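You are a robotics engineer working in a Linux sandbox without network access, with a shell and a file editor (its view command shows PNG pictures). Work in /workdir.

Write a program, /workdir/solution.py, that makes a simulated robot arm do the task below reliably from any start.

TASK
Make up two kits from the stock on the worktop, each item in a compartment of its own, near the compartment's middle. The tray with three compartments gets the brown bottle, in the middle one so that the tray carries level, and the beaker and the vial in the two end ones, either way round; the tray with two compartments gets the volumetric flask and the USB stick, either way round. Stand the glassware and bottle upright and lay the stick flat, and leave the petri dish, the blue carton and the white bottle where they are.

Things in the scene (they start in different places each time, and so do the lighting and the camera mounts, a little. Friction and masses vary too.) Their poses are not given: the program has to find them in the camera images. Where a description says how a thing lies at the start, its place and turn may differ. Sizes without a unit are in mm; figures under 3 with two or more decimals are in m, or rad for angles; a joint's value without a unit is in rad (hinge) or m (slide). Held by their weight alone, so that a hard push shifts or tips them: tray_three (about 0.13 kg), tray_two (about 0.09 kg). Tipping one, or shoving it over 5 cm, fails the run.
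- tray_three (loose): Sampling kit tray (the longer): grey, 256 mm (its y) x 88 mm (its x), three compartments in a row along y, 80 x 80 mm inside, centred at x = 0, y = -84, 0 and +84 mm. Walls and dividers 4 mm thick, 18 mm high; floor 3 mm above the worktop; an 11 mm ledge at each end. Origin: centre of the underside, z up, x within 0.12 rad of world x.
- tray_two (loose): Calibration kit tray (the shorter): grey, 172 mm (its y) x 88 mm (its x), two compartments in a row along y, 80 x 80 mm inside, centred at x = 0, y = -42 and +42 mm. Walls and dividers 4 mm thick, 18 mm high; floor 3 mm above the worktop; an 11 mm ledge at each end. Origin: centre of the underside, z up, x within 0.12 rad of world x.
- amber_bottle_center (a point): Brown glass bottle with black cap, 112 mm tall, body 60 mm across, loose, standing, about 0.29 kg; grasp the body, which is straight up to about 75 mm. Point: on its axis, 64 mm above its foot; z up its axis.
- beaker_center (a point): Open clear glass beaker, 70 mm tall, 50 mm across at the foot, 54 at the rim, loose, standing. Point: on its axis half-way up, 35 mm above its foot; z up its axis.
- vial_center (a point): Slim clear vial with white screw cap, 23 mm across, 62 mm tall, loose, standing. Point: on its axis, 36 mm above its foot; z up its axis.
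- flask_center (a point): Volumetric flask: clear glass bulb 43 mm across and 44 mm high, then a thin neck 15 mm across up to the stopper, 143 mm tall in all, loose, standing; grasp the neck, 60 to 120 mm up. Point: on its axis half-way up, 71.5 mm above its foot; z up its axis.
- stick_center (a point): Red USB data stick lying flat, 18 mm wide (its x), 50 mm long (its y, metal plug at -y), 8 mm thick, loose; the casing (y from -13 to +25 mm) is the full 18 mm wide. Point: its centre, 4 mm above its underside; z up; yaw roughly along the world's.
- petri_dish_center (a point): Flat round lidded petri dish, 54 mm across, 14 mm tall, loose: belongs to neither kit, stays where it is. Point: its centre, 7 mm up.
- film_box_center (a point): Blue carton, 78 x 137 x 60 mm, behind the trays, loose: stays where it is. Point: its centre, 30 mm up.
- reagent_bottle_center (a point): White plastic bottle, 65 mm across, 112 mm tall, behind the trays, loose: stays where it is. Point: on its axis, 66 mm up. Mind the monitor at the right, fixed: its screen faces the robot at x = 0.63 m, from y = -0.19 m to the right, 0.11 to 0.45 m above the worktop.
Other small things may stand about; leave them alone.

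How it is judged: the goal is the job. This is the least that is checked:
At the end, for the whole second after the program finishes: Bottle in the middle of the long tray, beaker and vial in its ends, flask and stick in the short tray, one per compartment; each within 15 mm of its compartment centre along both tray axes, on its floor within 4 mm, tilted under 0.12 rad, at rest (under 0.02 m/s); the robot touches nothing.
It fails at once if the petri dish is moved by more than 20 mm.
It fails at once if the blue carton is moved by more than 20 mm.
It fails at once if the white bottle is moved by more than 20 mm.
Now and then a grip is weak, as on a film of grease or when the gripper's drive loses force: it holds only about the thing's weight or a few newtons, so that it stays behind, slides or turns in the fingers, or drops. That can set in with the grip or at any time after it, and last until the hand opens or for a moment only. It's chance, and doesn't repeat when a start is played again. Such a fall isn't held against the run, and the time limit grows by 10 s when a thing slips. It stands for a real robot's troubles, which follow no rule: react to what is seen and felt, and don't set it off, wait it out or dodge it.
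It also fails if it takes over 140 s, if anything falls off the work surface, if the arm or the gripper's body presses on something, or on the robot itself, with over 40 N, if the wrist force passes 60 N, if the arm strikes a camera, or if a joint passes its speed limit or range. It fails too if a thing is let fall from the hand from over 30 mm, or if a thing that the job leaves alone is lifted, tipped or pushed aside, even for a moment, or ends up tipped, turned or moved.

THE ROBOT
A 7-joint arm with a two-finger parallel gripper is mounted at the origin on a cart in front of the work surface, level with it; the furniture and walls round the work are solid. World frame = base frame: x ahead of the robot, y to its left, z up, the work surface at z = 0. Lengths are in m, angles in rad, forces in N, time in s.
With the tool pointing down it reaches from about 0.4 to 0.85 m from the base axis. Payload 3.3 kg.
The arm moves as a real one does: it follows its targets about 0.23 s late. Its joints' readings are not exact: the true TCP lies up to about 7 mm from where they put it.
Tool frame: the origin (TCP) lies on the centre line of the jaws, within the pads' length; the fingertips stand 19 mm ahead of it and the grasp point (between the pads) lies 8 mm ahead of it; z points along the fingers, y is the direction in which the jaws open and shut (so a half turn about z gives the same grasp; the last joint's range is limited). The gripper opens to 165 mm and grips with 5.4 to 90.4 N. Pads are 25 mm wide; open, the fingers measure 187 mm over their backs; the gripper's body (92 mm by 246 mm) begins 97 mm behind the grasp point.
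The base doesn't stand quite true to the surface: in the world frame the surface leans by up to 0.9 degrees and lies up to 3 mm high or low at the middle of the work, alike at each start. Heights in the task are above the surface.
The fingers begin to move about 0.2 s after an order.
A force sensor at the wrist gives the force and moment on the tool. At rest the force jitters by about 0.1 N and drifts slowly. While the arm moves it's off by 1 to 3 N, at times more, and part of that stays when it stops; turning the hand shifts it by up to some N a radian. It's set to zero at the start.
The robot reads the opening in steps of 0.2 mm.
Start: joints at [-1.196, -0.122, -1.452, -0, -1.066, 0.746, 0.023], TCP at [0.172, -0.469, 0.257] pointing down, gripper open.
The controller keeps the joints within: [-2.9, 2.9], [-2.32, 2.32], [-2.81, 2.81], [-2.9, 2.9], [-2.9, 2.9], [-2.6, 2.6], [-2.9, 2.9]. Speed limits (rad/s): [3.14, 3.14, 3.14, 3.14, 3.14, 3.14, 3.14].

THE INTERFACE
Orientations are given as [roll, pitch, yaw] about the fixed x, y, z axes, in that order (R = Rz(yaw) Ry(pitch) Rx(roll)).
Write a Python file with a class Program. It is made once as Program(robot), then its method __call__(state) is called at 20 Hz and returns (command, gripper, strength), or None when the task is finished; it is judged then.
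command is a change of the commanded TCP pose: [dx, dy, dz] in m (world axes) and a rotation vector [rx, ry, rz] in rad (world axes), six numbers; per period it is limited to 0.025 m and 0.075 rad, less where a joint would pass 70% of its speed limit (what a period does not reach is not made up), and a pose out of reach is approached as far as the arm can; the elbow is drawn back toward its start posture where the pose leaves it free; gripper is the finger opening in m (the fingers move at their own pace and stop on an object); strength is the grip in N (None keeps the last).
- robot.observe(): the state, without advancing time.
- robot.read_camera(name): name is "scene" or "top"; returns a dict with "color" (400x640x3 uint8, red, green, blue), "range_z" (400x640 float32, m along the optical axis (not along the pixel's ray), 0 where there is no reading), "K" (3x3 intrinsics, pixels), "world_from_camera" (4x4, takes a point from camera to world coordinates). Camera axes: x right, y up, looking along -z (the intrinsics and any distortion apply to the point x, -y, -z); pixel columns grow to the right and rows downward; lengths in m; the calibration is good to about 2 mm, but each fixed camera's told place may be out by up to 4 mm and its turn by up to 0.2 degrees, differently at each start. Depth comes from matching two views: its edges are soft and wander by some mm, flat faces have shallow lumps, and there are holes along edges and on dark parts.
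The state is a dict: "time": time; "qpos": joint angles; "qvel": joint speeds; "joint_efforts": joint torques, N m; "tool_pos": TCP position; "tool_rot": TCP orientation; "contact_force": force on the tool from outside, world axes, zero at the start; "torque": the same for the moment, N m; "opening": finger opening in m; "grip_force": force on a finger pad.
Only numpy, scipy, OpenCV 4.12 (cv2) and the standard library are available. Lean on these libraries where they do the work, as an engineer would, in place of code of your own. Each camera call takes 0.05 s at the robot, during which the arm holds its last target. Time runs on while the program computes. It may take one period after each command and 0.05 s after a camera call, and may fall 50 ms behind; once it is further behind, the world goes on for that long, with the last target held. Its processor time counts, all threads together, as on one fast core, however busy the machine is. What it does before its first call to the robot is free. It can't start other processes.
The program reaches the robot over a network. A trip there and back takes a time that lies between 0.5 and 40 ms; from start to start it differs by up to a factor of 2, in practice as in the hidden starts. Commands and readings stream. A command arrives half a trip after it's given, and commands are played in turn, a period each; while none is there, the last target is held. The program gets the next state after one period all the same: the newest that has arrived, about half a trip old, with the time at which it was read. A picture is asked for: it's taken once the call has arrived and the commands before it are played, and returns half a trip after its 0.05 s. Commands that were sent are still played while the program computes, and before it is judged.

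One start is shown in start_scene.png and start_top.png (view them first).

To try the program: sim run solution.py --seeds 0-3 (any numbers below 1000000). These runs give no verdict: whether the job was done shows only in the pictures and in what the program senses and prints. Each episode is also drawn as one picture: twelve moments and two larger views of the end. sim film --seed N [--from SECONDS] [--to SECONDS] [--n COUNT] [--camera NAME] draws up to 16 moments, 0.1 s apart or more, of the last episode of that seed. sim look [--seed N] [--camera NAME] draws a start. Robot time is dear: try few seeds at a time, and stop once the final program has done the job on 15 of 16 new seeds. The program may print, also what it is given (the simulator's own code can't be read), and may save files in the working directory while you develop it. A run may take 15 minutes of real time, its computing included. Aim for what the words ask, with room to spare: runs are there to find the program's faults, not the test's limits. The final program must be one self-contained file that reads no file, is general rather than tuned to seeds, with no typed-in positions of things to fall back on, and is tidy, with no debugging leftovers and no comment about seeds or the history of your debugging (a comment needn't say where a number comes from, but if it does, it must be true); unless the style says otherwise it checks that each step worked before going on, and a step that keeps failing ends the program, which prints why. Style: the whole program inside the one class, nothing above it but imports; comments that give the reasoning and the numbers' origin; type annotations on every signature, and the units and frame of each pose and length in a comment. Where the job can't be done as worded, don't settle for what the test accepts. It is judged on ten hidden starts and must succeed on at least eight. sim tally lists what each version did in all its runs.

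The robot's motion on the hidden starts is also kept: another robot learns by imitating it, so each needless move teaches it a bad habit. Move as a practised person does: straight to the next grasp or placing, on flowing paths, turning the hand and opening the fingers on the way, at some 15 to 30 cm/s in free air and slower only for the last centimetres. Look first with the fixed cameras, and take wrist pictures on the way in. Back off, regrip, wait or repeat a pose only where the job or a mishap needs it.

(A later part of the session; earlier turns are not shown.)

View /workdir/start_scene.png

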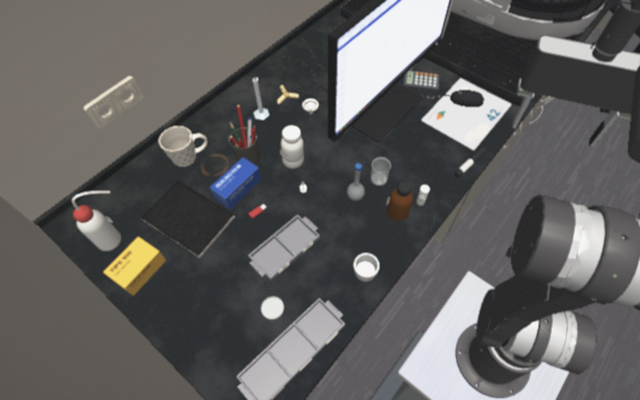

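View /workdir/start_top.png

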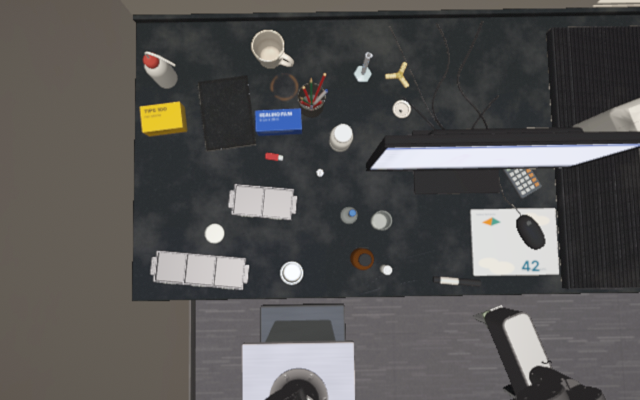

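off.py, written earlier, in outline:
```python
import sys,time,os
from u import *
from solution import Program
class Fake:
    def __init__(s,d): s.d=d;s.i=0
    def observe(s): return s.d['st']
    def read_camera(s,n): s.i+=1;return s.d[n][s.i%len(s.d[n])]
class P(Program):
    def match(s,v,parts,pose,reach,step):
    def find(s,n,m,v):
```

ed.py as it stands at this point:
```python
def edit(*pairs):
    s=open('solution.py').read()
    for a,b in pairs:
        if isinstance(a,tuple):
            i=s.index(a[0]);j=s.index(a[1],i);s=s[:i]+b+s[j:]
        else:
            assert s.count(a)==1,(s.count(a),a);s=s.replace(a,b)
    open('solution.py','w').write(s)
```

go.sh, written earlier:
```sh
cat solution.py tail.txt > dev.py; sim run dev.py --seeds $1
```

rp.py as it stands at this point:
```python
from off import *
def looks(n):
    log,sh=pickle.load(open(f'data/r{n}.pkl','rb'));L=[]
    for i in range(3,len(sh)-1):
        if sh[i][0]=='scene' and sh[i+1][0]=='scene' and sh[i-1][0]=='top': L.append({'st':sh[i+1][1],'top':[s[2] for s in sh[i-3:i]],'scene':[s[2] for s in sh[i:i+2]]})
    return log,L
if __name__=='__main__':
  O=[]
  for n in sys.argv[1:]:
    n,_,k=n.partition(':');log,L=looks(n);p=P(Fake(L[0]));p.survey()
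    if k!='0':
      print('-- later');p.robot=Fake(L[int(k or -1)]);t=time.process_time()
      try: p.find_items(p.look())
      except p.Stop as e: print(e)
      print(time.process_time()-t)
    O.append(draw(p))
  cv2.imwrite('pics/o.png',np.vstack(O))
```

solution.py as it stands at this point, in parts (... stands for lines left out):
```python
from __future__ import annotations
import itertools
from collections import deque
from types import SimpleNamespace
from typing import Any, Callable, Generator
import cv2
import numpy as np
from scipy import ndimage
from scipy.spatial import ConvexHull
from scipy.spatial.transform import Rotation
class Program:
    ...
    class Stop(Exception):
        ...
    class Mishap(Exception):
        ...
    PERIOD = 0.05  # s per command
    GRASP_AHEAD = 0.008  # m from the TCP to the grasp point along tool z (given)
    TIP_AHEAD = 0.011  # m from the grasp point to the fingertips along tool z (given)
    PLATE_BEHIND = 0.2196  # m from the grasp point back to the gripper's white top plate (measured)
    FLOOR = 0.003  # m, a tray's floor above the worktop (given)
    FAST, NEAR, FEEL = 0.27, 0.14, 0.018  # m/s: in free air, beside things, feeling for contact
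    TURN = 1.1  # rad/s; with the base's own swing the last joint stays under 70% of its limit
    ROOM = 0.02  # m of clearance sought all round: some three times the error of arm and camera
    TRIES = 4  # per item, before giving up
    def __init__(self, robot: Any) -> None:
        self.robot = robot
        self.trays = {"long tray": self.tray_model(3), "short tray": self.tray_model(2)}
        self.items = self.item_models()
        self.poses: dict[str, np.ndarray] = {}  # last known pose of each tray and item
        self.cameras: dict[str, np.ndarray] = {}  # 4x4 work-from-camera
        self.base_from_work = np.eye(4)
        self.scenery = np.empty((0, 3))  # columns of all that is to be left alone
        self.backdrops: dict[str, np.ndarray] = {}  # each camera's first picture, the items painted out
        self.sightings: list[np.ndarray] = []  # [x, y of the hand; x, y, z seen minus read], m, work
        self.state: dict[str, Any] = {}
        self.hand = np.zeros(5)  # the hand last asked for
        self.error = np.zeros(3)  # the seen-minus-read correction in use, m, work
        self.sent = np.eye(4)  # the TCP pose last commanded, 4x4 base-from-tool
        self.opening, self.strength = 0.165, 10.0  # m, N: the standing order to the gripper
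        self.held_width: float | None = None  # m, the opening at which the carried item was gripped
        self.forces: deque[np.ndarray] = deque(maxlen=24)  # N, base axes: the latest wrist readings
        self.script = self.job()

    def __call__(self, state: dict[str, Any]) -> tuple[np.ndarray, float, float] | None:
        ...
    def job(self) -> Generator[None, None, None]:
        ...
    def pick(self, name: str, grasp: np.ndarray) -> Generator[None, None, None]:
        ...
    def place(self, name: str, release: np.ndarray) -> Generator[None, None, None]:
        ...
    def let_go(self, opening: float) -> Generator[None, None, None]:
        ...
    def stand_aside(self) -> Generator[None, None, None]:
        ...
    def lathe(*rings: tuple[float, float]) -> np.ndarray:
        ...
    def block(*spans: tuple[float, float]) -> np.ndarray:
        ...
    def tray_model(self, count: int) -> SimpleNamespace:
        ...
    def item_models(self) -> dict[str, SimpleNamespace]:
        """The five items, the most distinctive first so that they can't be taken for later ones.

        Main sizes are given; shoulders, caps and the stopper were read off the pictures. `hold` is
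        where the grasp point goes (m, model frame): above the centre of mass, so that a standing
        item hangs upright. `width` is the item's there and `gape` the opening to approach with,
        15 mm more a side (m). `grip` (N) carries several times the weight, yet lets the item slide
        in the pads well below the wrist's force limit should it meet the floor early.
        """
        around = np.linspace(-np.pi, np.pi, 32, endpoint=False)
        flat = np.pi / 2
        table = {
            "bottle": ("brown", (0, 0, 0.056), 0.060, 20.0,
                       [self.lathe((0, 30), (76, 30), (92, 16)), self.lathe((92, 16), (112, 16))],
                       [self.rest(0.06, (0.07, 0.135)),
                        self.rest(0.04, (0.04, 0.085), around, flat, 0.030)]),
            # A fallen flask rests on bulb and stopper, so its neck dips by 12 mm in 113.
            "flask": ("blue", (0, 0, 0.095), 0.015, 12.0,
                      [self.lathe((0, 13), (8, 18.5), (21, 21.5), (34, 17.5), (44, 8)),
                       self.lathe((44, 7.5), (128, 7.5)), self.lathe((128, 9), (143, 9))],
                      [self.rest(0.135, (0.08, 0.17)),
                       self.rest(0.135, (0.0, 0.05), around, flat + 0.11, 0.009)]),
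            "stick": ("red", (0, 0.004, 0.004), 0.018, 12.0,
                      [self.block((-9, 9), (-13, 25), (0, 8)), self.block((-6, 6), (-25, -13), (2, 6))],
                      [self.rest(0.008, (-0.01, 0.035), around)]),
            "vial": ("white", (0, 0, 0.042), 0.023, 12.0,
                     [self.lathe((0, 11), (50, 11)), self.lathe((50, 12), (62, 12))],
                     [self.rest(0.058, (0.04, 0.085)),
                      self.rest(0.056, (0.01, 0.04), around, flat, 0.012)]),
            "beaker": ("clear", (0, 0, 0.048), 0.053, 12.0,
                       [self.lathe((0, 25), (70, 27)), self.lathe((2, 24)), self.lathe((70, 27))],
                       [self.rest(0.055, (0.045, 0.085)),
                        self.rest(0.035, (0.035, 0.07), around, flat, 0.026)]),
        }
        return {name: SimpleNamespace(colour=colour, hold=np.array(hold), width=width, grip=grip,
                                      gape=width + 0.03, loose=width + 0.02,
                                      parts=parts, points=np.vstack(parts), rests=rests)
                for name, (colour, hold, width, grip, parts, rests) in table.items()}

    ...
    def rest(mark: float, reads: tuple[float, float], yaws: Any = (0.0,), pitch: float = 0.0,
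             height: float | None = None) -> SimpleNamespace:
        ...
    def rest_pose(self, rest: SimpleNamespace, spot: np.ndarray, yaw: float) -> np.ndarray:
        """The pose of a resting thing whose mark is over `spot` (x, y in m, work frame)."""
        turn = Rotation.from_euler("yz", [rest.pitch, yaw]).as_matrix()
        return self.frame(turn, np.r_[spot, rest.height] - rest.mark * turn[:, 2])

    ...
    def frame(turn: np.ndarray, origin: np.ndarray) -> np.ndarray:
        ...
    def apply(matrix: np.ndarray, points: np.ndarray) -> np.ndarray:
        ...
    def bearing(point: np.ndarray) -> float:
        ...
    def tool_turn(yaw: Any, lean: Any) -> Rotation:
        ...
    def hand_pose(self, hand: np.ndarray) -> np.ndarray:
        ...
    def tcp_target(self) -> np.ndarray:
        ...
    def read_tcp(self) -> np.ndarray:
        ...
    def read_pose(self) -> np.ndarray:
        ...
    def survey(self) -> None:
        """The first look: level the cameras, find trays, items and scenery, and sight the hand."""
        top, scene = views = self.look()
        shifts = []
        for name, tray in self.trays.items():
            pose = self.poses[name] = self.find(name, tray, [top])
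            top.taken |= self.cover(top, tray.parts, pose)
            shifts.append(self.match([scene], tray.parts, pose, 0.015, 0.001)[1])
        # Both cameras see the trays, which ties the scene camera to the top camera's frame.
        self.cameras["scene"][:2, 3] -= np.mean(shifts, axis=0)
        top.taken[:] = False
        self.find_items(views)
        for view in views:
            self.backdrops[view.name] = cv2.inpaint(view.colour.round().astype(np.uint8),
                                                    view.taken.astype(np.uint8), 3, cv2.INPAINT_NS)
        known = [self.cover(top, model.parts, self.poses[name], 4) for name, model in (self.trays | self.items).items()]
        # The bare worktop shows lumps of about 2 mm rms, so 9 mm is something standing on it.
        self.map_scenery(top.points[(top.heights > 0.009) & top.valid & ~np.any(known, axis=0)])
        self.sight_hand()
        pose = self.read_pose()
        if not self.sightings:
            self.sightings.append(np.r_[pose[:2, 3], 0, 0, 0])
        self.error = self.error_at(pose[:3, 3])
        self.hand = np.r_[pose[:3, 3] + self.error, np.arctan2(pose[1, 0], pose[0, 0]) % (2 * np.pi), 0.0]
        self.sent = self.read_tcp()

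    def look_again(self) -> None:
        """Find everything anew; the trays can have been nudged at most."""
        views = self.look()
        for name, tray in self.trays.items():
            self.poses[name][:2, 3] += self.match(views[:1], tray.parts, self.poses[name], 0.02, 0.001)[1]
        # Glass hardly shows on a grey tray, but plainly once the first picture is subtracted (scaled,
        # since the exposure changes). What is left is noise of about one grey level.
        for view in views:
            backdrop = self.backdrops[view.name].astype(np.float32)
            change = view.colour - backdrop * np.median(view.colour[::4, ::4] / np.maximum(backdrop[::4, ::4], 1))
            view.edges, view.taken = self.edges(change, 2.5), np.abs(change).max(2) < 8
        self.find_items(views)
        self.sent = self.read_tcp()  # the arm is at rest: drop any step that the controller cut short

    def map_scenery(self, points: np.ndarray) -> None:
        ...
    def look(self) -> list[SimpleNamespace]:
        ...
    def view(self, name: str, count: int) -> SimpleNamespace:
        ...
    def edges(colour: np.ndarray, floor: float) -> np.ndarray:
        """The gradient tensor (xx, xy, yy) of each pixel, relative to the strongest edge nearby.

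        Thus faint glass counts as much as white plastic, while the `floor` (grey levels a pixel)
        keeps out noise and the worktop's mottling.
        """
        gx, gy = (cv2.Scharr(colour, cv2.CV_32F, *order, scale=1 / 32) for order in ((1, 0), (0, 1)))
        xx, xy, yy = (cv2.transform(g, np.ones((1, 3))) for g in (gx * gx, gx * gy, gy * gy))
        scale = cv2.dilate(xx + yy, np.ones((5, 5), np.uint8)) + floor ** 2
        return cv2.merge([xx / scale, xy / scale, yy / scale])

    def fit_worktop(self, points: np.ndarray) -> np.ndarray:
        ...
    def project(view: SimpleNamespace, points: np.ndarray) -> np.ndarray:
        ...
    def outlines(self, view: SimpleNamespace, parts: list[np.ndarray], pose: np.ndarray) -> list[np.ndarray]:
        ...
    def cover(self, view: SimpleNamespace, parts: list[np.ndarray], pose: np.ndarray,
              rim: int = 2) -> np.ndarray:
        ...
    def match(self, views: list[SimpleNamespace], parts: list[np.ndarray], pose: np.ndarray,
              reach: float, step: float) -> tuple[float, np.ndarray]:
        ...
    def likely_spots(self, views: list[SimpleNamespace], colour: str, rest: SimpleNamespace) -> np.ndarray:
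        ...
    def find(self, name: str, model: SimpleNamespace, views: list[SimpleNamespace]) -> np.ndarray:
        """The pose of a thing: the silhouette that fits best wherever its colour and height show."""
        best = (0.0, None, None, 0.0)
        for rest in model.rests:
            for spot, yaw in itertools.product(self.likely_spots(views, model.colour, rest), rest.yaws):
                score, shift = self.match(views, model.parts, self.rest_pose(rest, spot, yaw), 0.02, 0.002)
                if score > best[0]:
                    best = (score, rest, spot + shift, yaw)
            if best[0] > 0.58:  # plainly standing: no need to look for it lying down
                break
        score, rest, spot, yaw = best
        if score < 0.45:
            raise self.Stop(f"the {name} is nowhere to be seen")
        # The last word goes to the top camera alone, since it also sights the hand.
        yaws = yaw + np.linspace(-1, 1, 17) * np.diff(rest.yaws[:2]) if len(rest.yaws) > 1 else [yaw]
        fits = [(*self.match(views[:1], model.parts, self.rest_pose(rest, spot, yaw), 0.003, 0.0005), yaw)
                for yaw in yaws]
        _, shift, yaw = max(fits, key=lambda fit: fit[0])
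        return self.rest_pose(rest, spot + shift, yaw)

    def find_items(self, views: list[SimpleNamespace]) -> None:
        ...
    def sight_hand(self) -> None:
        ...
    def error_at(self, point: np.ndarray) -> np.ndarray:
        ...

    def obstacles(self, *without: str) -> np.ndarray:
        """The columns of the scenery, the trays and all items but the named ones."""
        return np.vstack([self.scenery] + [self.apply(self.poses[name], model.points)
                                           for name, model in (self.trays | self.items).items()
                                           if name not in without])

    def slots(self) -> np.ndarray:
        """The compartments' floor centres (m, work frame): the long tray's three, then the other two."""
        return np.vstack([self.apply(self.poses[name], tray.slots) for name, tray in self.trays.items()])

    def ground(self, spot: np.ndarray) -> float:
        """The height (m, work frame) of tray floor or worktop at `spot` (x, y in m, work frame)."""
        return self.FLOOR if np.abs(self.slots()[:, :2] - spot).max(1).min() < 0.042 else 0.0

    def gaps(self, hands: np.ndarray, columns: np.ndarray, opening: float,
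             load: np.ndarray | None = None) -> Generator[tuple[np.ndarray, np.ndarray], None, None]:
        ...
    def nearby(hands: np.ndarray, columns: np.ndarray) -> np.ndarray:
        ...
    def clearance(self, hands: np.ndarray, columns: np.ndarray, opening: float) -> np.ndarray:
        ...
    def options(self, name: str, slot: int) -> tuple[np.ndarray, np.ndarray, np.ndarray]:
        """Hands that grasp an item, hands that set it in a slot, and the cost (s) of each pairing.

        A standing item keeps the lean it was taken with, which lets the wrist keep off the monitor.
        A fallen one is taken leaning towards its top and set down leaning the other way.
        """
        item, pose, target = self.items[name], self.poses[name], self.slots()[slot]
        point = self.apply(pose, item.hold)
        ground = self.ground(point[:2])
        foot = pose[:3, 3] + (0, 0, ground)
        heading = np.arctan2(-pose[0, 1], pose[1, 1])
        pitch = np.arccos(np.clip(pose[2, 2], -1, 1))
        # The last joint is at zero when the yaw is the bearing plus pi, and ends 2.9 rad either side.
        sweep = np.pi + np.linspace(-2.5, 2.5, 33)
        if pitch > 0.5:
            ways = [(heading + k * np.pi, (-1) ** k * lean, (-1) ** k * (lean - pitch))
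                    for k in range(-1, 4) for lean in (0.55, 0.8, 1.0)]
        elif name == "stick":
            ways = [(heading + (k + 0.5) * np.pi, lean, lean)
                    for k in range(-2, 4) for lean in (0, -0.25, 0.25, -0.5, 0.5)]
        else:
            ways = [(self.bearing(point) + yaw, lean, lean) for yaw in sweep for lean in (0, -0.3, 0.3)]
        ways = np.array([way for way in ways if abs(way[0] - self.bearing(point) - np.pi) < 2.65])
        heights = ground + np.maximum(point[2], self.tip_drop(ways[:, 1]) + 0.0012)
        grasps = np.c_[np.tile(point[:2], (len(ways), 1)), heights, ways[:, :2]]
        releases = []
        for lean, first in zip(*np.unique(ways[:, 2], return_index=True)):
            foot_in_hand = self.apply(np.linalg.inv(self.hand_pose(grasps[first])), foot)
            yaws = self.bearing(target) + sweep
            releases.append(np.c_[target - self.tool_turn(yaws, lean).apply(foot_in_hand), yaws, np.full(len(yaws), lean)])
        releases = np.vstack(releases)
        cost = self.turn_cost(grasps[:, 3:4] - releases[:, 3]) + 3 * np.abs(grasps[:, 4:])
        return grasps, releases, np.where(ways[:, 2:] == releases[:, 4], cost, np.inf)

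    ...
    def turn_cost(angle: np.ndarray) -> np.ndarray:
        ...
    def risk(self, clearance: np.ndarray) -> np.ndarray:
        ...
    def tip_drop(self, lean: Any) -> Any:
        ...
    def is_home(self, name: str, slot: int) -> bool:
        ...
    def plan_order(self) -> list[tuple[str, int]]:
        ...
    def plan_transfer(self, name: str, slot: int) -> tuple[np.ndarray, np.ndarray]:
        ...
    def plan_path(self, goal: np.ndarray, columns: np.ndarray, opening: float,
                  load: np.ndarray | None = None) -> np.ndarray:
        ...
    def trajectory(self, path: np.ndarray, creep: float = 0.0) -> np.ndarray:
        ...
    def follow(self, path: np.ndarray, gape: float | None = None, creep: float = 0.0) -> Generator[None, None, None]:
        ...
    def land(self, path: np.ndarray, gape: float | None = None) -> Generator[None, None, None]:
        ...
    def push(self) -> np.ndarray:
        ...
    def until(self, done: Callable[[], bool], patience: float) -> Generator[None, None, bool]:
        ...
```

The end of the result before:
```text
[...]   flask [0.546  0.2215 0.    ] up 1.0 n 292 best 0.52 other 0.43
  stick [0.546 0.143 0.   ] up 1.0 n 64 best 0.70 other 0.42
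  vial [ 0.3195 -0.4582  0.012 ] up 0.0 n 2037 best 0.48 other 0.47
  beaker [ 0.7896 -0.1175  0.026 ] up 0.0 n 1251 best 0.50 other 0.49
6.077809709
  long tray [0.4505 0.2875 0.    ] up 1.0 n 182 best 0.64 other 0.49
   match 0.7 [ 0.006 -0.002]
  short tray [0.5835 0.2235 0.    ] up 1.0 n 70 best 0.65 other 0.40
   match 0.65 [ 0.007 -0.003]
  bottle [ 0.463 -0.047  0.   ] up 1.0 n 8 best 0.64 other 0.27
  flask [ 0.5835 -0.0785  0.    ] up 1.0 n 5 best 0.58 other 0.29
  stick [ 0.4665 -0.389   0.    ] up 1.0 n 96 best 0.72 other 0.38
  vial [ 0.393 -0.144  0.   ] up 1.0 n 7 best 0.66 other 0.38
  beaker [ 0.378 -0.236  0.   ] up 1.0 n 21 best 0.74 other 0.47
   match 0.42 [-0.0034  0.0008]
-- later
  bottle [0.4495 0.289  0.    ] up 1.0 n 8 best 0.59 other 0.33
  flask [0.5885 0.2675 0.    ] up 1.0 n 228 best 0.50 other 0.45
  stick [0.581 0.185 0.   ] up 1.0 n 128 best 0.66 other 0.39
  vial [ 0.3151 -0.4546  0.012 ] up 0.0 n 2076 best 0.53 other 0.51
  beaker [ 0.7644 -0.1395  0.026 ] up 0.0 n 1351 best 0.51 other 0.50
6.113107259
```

```bash
cd /workdir; sed -i 's/p.find_items(p.look())/p.look_again()/' rp.py; python3 rp.py 96723 80223 | grep -A6 later
cat > fit.py <<'E'
from off import *
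from scipy.optimize import minimize
S=[]
for i in range(4):
    p=Program(Fake(load(i)));p.survey();S.append((p,p.look()))
l=Program.lathe
M={'flask':(lambda a:[l((0,a[0]),(8,a[1]),(21,a[2]),(34,a[3]),(44,8)),l((44,a[4]),(a[6],a[4])),l((a[6],a[5]),(143,a[7]))],[13,18.5,21.5,17.5,7.5,9,128,9]),
'vial':(lambda a:[l((0,a[0]),(a[2],a[0])),l((a[2],a[1]),(62,a[1]))],[11,12,50]),
'bottle':(lambda a:[l((0,a[0]),(a[1],a[0]),(a[2],a[3])),l((a[2],a[3]),(112,a[3]))],[30,76,92,16])}
for n,(f,a) in M.items():
    c=lambda a:-np.mean([p.match([v],f(a),p.poses[n],.004,.001)[0] for p,V in S for v in V])
    a=np.array(a,float);r=minimize(c,a,method='Nelder-Mead',options=dict(initial_simplex=np.vstack([a,a+1.5*np.eye(len(a))]),maxfev=500));print(n,c(a),r.fun,r.x.round(1))
E
python3 fit.py
```

```text
-- later
  bottle [0.416  0.2015 0.    ] up 1.0 n 8 best 0.67 other 0.00
  flask [0.546 0.224 0.   ] up 1.0 n 3 best 0.53 other 0.00
  stick [0.546 0.143 0.   ] up 1.0 n 64 best 0.70 other 0.34
  vial [0.429 0.285 0.   ] up 1.0 n 201 best 0.46 other 0.40
  beaker [0.406  0.1185 0.    ] up 1.0 n 264 best 0.49 other 0.35
0.9792871689999999
--
-- later
  bottle [0.45  0.289 0.   ] up 1.0 n 8 best 0.63 other 0.29
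  flask [0.5885 0.2675 0.    ] up 1.0 n 3 best 0.52 other 0.00
  stick [0.581 0.185 0.   ] up 1.0 n 128 best 0.66 other 0.34
  vial [0.4535 0.207  0.    ] up 1.0 n 139 best 0.47 other 0.46
  beaker [0.441 0.372 0.   ] up 1.0 n 361 best 0.49 other 0.35
1.12763496
flask -0.6079676821827888 -0.7351305261254311 [ 13.1  23.9  24.4  19.4   6.5   6.5 124.9   7.9]
vial -0.6890550777316093 -0.8186248242855072 [12.1 12.6 68.4]
bottle -0.6879532486200333 -0.7370019778609276 [ 29.5  75.9 106.5  17.4]
```

```bash
cd /workdir; python3 - <<'E'
from ed import edit
s=open('solution.py').read()
v=s[s.index('            "vial": ("white"'):s.index('            "beaker": ("clear"')]
edit((v,""),("flat, 0.026)]),\n","flat, 0.026)]),\n"+v.replace("self.lathe((0, 11), (50, 11)), self.lathe((50, 12), (62, 12))","self.lathe((0, 12), (62, 12.5)), self.lathe((52, 12.5), (62, 12.5))")),
("(0, 13), (8, 18.5), (21, 21.5), (34, 17.5), (44, 8)","(0, 14), (8, 22), (21, 24), (34, 19), (44, 8)"),
("self.lathe((44, 7.5), (128, 7.5)), self.lathe((128, 9), (143, 9))","self.lathe((44, 7), (128, 7)), self.lathe((128, 8), (143, 8))"))
E
python3 rp.py 96723 80223 | grep -v match
python3 - <<'E'
from rp import *
O=[]
for n in (96723,80223):
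    _,L=looks(n);p=P(Fake(L[0]));sys.stdout=open('/dev/null','w');p.survey();p.robot=Fake(L[1]);p.look_again();r=[]
    for v in p.V:
        c=p.project(v,np.r_[.5,.25,.03]).astype(int);sl=np.s_[c[1]-60:c[1]+60,c[0]-60:c[0]+60]
        b=p.backdrops[v.name].astype('f4');d=v.colour-b*np.median(v.colour/(b+.01))
        r+=[np.clip(128+3*d[sl],0,255)[...,::-1],np.dstack([255*np.sqrt(v.edges[sl][...,0]+v.edges[sl][...,2])]*3)]
    O.append(np.hstack(r))
cv2.imwrite('pics/o.png',cv2.resize(np.vstack(O).astype('u1'),None,fx=4,fy=4))
E
```

View /workdir/pics/o.png

```text
  long tray [0.4185 0.2015 0.    ] up 1.0 n 168 best 0.67 other 0.51
  short tray [ 0.546   0.1865 -0.    ] up 1.0 n 70 best 0.68 other 0.40
  bottle [ 0.3235 -0.298   0.    ] up 1.0 n 9 best 0.63 other 0.27
  flask [0.4705 0.018  0.    ] up 1.0 n 5 best 0.73 other 0.27
  stick [ 0.421  -0.4455  0.    ] up 1.0 n 128 best 0.68 other 0.37
  beaker [ 0.5435 -0.266   0.    ] up 1.0 n 22 best 0.75 other 0.49
  vial [ 0.458 -0.178  0.   ] up 1.0 n 5 best 0.79 other 0.41
-- later
  bottle [0.416  0.2015 0.    ] up 1.0 n 8 best 0.67 other 0.00
  flask [0.5465 0.2235 0.    ] up 1.0 n 3 best 0.55 other 0.00
  stick [0.546 0.143 0.   ] up 1.0 n 64 best 0.70 other 0.34
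  beaker [0.406  0.1185 0.    ] up 1.0 n 364 best 0.49 other 0.35
  vial [0.427 0.287 0.   ] up 1.0 n 36 best 0.53 other 0.34
1.1079682800000001
  long tray [0.4505 0.2875 0.    ] up 1.0 n 182 best 0.64 other 0.49
  short tray [0.5835 0.2235 0.    ] up 1.0 n 70 best 0.65 other 0.40
  bottle [ 0.463 -0.047  0.   ] up 1.0 n 8 best 0.64 other 0.27
  flask [ 0.582  -0.0775  0.    ] up 1.0 n 5 best 0.68 other 0.27
  stick [ 0.4665 -0.389   0.    ] up 1.0 n 96 best 0.72 other 0.38
  beaker [ 0.378 -0.236  0.   ] up 1.0 n 25 best 0.74 other 0.47
  vial [ 0.393  -0.1435  0.    ] up 1.0 n 6 best 0.70 other 0.44
-- later
  bottle [0.45  0.289 0.   ] up 1.0 n 8 best 0.63 other 0.29
  flask [0.5865 0.2655 0.    ] up 1.0 n 3 best 0.58 other 0.00
  stick [0.581 0.185 0.   ] up 1.0 n 128 best 0.66 other 0.34
  beaker [0.441 0.372 0.   ] up 1.0 n 428 best 0.49 other 0.35
  vial [0.454 0.205 0.   ] up 1.0 n 36 best 0.51 other 0.34
1.3268965690000005
```

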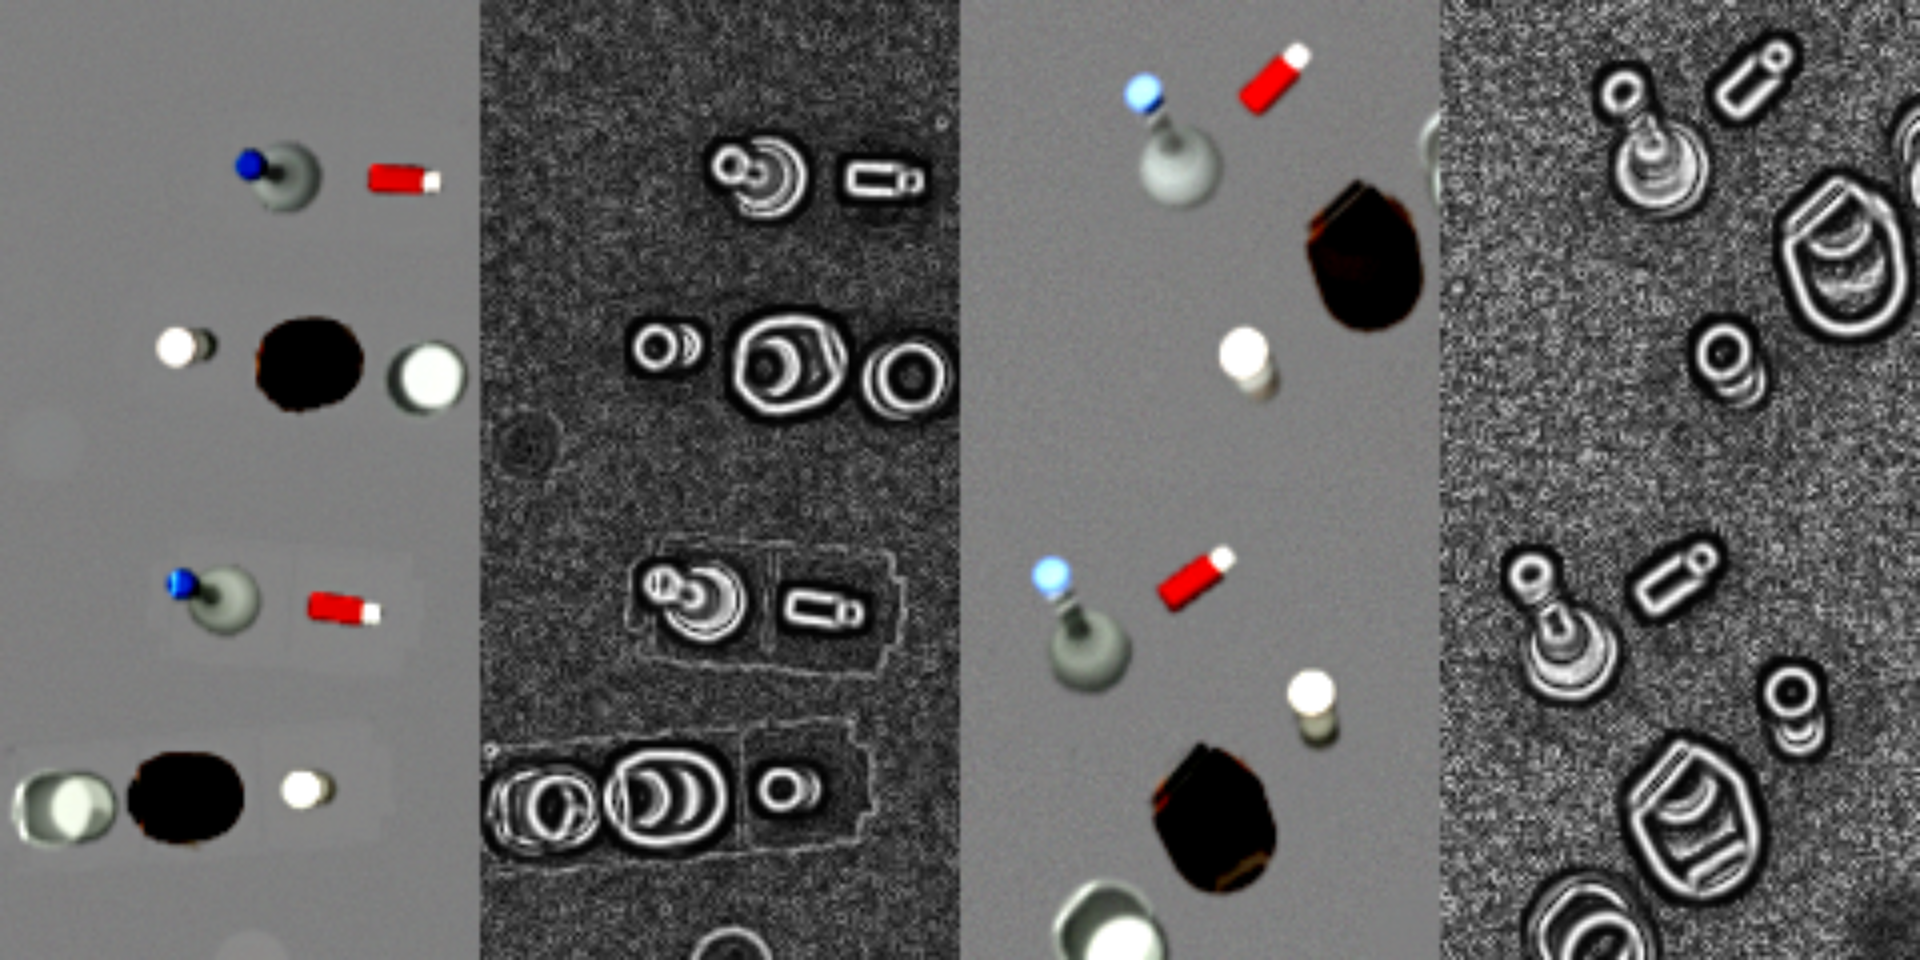

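```bash
cd /workdir; python3 - <<'E'
from ed import edit
edit(("            view.edges, view.taken = self.edges(change, 2.5), np.abs(change).max(2) < 8\n",
"""            amount = cv2.morphologyEx(np.abs(change).max(2), cv2.MORPH_CLOSE, np.ones((3, 3), np.uint8))
            view.edges = self.edges(np.dstack([change / 3, 8 * np.clip(amount, 3, 14)]), 5.0)
            view.taken = amount < 8
"""),
("np.ones((1, 3))","np.ones((1, g.shape[2]))"),
("np.r_[spot, rest.height] -","np.r_[spot, self.ground(spot) + rest.height] -"),
("        return self.FLOOR if np.abs(self.slots()[:, :2] - spot).max(1).min() < 0.042 else 0.0\n",
 "        return self.FLOOR if np.any(np.abs(self.slots[:, :2] - spot).max(1) < 0.042) else 0.0\n"),
(("    def slots(self)","    def ground("),'''    def locate_slots(self) -> None:
        """Work out the compartments' places from the trays' poses."""
        self.slots = np.vstack([self.apply(self.poses[name], tray.slots) for name, tray in self.trays.items()])

'''),
("        self.cameras: dict","        self.slots = np.empty((0, 3))  # floor centres, m, work: the long tray's three, then the other two\n        self.cameras: dict"),
("        top.taken[:] = False\n","        top.taken[:] = False\n        self.locate_slots()\n"),
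("        # Glass hardly shows","        self.locate_slots()\n        # Glass hardly shows"),
("        ground = self.ground(point[:2])\n        foot = pose[:3, 3] + (0, 0, ground)\n",""),
("heights = ground + np.maximum(point[2], self","heights = np.maximum(point[2], self.ground(point[:2]) + self"),
("grasps[first])), foot)","grasps[first])), pose[:3, 3])"),
("if best[0] > 0.58","if best[0] > 0.5"),("if score < 0.45","if score < 0.38"),
)
E
sed -i 's/\.slots()/.slots/g' solution.py tail.txt
python3 rp.py 96723 80223 | grep -A6 later; sh go.sh 27;sh go.sh 20; sh go.sh 12
```

```text
-- later
  bottle [0.4165 0.201  0.003 ] up 1.0 n 8 best 0.62 other 0.19
  flask [0.5465 0.222  0.003 ] up 1.0 n 3 best 0.54 other 0.00
  stick [0.5455 0.1425 0.003 ] up 1.0 n 64 best 0.67 other 0.29
  beaker [0.407  0.1175 0.003 ] up 1.0 n 12 best 0.68 other 0.21
  vial [0.427 0.287 0.003] up 1.0 n 4 best 0.59 other 0.00
0.32546493899999995
--
-- later
  bottle [0.4495 0.2885 0.003 ] up 1.0 n 8 best 0.60 other 0.24
  flask [0.5855 0.266  0.003 ] up 1.0 n 3 best 0.54 other 0.00
  stick [0.5805 0.1845 0.003 ] up 1.0 n 128 best 0.66 other 0.27
  beaker [0.4435 0.371  0.003 ] up 1.0 n 12 best 0.66 other 0.26
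  vial [0.454 0.205 0.003] up 1.0 n 4 best 0.57 other 0.00
0.5069540300000002
seed 27: ran (16.07 s, 1.04 s of it while the program computed)
  peaks (forces smoothed over 0.04 s; joint_speed as a share of its limit): {'wrist_N': 16.26, 'joint_speed': 0.2}
  printed:
    4.1 pick flask [ 0.406 -0.312  0.095  1.862  0.   ] off [-1.2 -1.4  2.7] w 14.7 F 12.0
    8.3  put flask [0.484 0.287 0.098 1.801 0.   ] off [-0.3 -2.7  3.5] Fz 16.7
    11.5 pick vial [ 0.561 -0.077  0.042  1.912  0.   ] off [-1.1 -1.1  2.1] w 22.7 F 12.0
    14.7  put vial [0.623 0.339 0.045 1.922 0.   ] off [-0.7 -2.7  2.3] Fz 11.3
    Stopped: there is no room for the hand to move the beaker
    sight [ 1.5 -2.  -4.7] [ 2.2 -2.7 -5.5] [ 2.9 -4.1 -6.8] [ 1.5 -3.4 -6.7] [ 2.9 -4.1 -7.5]
    bottle 3 [ -38.1 -438.1]; flask 4 [ 0. -0.]; stick 0 [-106.4 -272.1]; beaker 0 [  50.1 -345.6]; vial 2 [0. 0.]; file 52754
seed 27 drawn, picture: /workdir/pics/film_10_27.png
1 run
seed 20: ran (40.09 s, 1.52 s of it while the program computed)
  peaks (forces smoothed over 0.04 s; joint_speed as a share of its limit): {'wrist_N': 18.61, 'joint_speed': 0.29}
  printed:
    3.9 pick flask [ 0.402 -0.404  0.095  1.885  0.   ] off [-1.3 -1.4  2.4] w 14.7 F 12.0
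    8.1  put flask [0.609 0.192 0.098 1.885 0.   ] off [-0.6 -3.2  4.2] Fz 15.5
    11.3 pick vial [ 0.613 -0.147  0.042  2.595  0.3  ] off [-1.1 -1.2  2.1] w 22.7 F 12.0
    14.4  put vial [0.421 0.179 0.045 2.606 0.3  ] off [-1.2 -2.9  0.2] Fz 12.8
    17.6 pick beaker [ 0.45  -0.193  0.048  2.111  0.   ] off [-1.  -1.1  2.5] w 52.5 F 12.0
    19.9  put beaker [0.436 0.012 0.051 2.075 0.   ] off [-1.  -2.2  2.7] Fz 18.5
    23.0 pick bottle [ 0.44  -0.281  0.056  2.104  0.   ] off [-0.4 -0.5  2.9] w 58.4 F 19.9
    26.5  put bottle [0.428 0.095 0.059 2.111 0.   ] off [-0.6 -1.6  3.2] Fz 17.0
    30.4 pick stick [ 0.536 -0.163  0.015  2.111  0.25 ] off [-1.4 -1.1 -4.2] w 17.9 F 12.0
    34.5  put stick [0.617 0.28  0.018 1.531 0.25 ] off [-1.7 -1.4 -3. ] Fz 5.2
    Both kits are complete after 38.3 s.
    sight [-2.  -6.9 -1.3] [-3.4 -7.6 -1.9] [ 0.1 -8.3 -3.1] [-0.6 -8.3 -3.3] [ 1.5 -6.9 -3.2] [-1.3 -7.6 -2. ] [-0.6 -8.3 -2.4] [-2.  -7.6 -2. ] [ 0.1 -8.3 -2.1] [-2.  -9.  -3.4] [-0.6 -9.  -5.4]
    bottle 1 [-4. -4.]; flask 3 [-2.6 -6.7]; stick 4 [-2.9 -4.3]; beaker 0 [-2.8 -3.3]; vial 2 [-1.2 -2.2]; file 69308
seed 20 drawn, picture: /workdir/pics/film_11_20.png
1 run
seed 12: ran (50.19 s, 1.61 s of it while the program computed)
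  peaks (forces smoothed over 0.04 s; joint_speed as a share of its limit): {'wrist_N': 18.03, 'joint_speed': 0.48}
  printed:
    4.0 pick bottle [ 0.457 -0.362  0.056  2.003  0.   ] off [-0.7 -1.6  2.5] w 59.1 F 19.9
    7.8  put bottle [0.596 0.166 0.059 2.008 0.   ] off [-0.5 -2.   2.4] Fz 12.9
    11.4 pick beaker [ 0.568 -0.268  0.048  3.17   0.3  ] off [-1.2 -1.2  2.3] w 52.5 F 12.0
    14.5  put beaker [0.589 0.083 0.051 4.062 0.3  ] off [-1.4 -2.4  2.2] Fz 11.1
    16.8 pick vial [ 0.541 -0.04   0.042  4.005  0.   ] off [-1.1 -1.2  2.6] w 22.7 F 12.0
    20.2  put vial [0.603 0.25  0.045 4.004 0.   ] off [-1.2 -1.2  2.3] Fz 12.8
    23.7 pick flask [ 0.699 -0.106  0.095  3.929 -0.3  ] off [-1.2 -1.2  2.7] w 14.7 F 12.0
    27.1  put flask [ 0.388  0.223  0.098  3.975 -0.3  ] off [-1.1 -2.   1.8] Fz 15.2
    31.3 pick stick [ 0.424 -0.142  0.012  5.007  0.   ] off [-1.2  0.  -4.2] w 17.9 F 12.0
    35.5  put stick [0.395 0.302 0.015 4.581 0.   ] off [-1.4 -1.4 -3.5] Fz 3.7
    43.2 pick stick [0.393 0.298 0.015 4.565 0.   ] off [ 1.4  0.2 -3.8] w 17.9 F 15.7
    45.0  put stick [0.395 0.302 0.015 4.581 0.   ] off [-3.1  1.  -3.7] Fz 16.3
    Both kits are complete after 48.4 s.
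    sight [-2.   0.8 -5.2] [-1.3  0.1 -4.3] [ 1.5 -4.1 -2.6] [-0.6  0.8 -3.4] [ 0.8  1.5 -2.6] [ 0.1  0.8 -3.2] [-2.7 -0.6 -2.1] [ 2.2 -0.6 -2.4] [-1.3  2.9 -3.9] [ 2.9  0.1 -2.7] [ 2.2  0.1 -2.4] [ 2.2 -0.6 -1.1]
    bottle 1 [ 3. -5.]; flask 3 [-0.1 -0.7]; stick 4 [-1.4 -7.8]; beaker 0 [-1.7  2.2]; vial 2 [1.2 4.8]; file 7868
seed 12 drawn, picture: /workdir/pics/film_12_12.png
1 run
```

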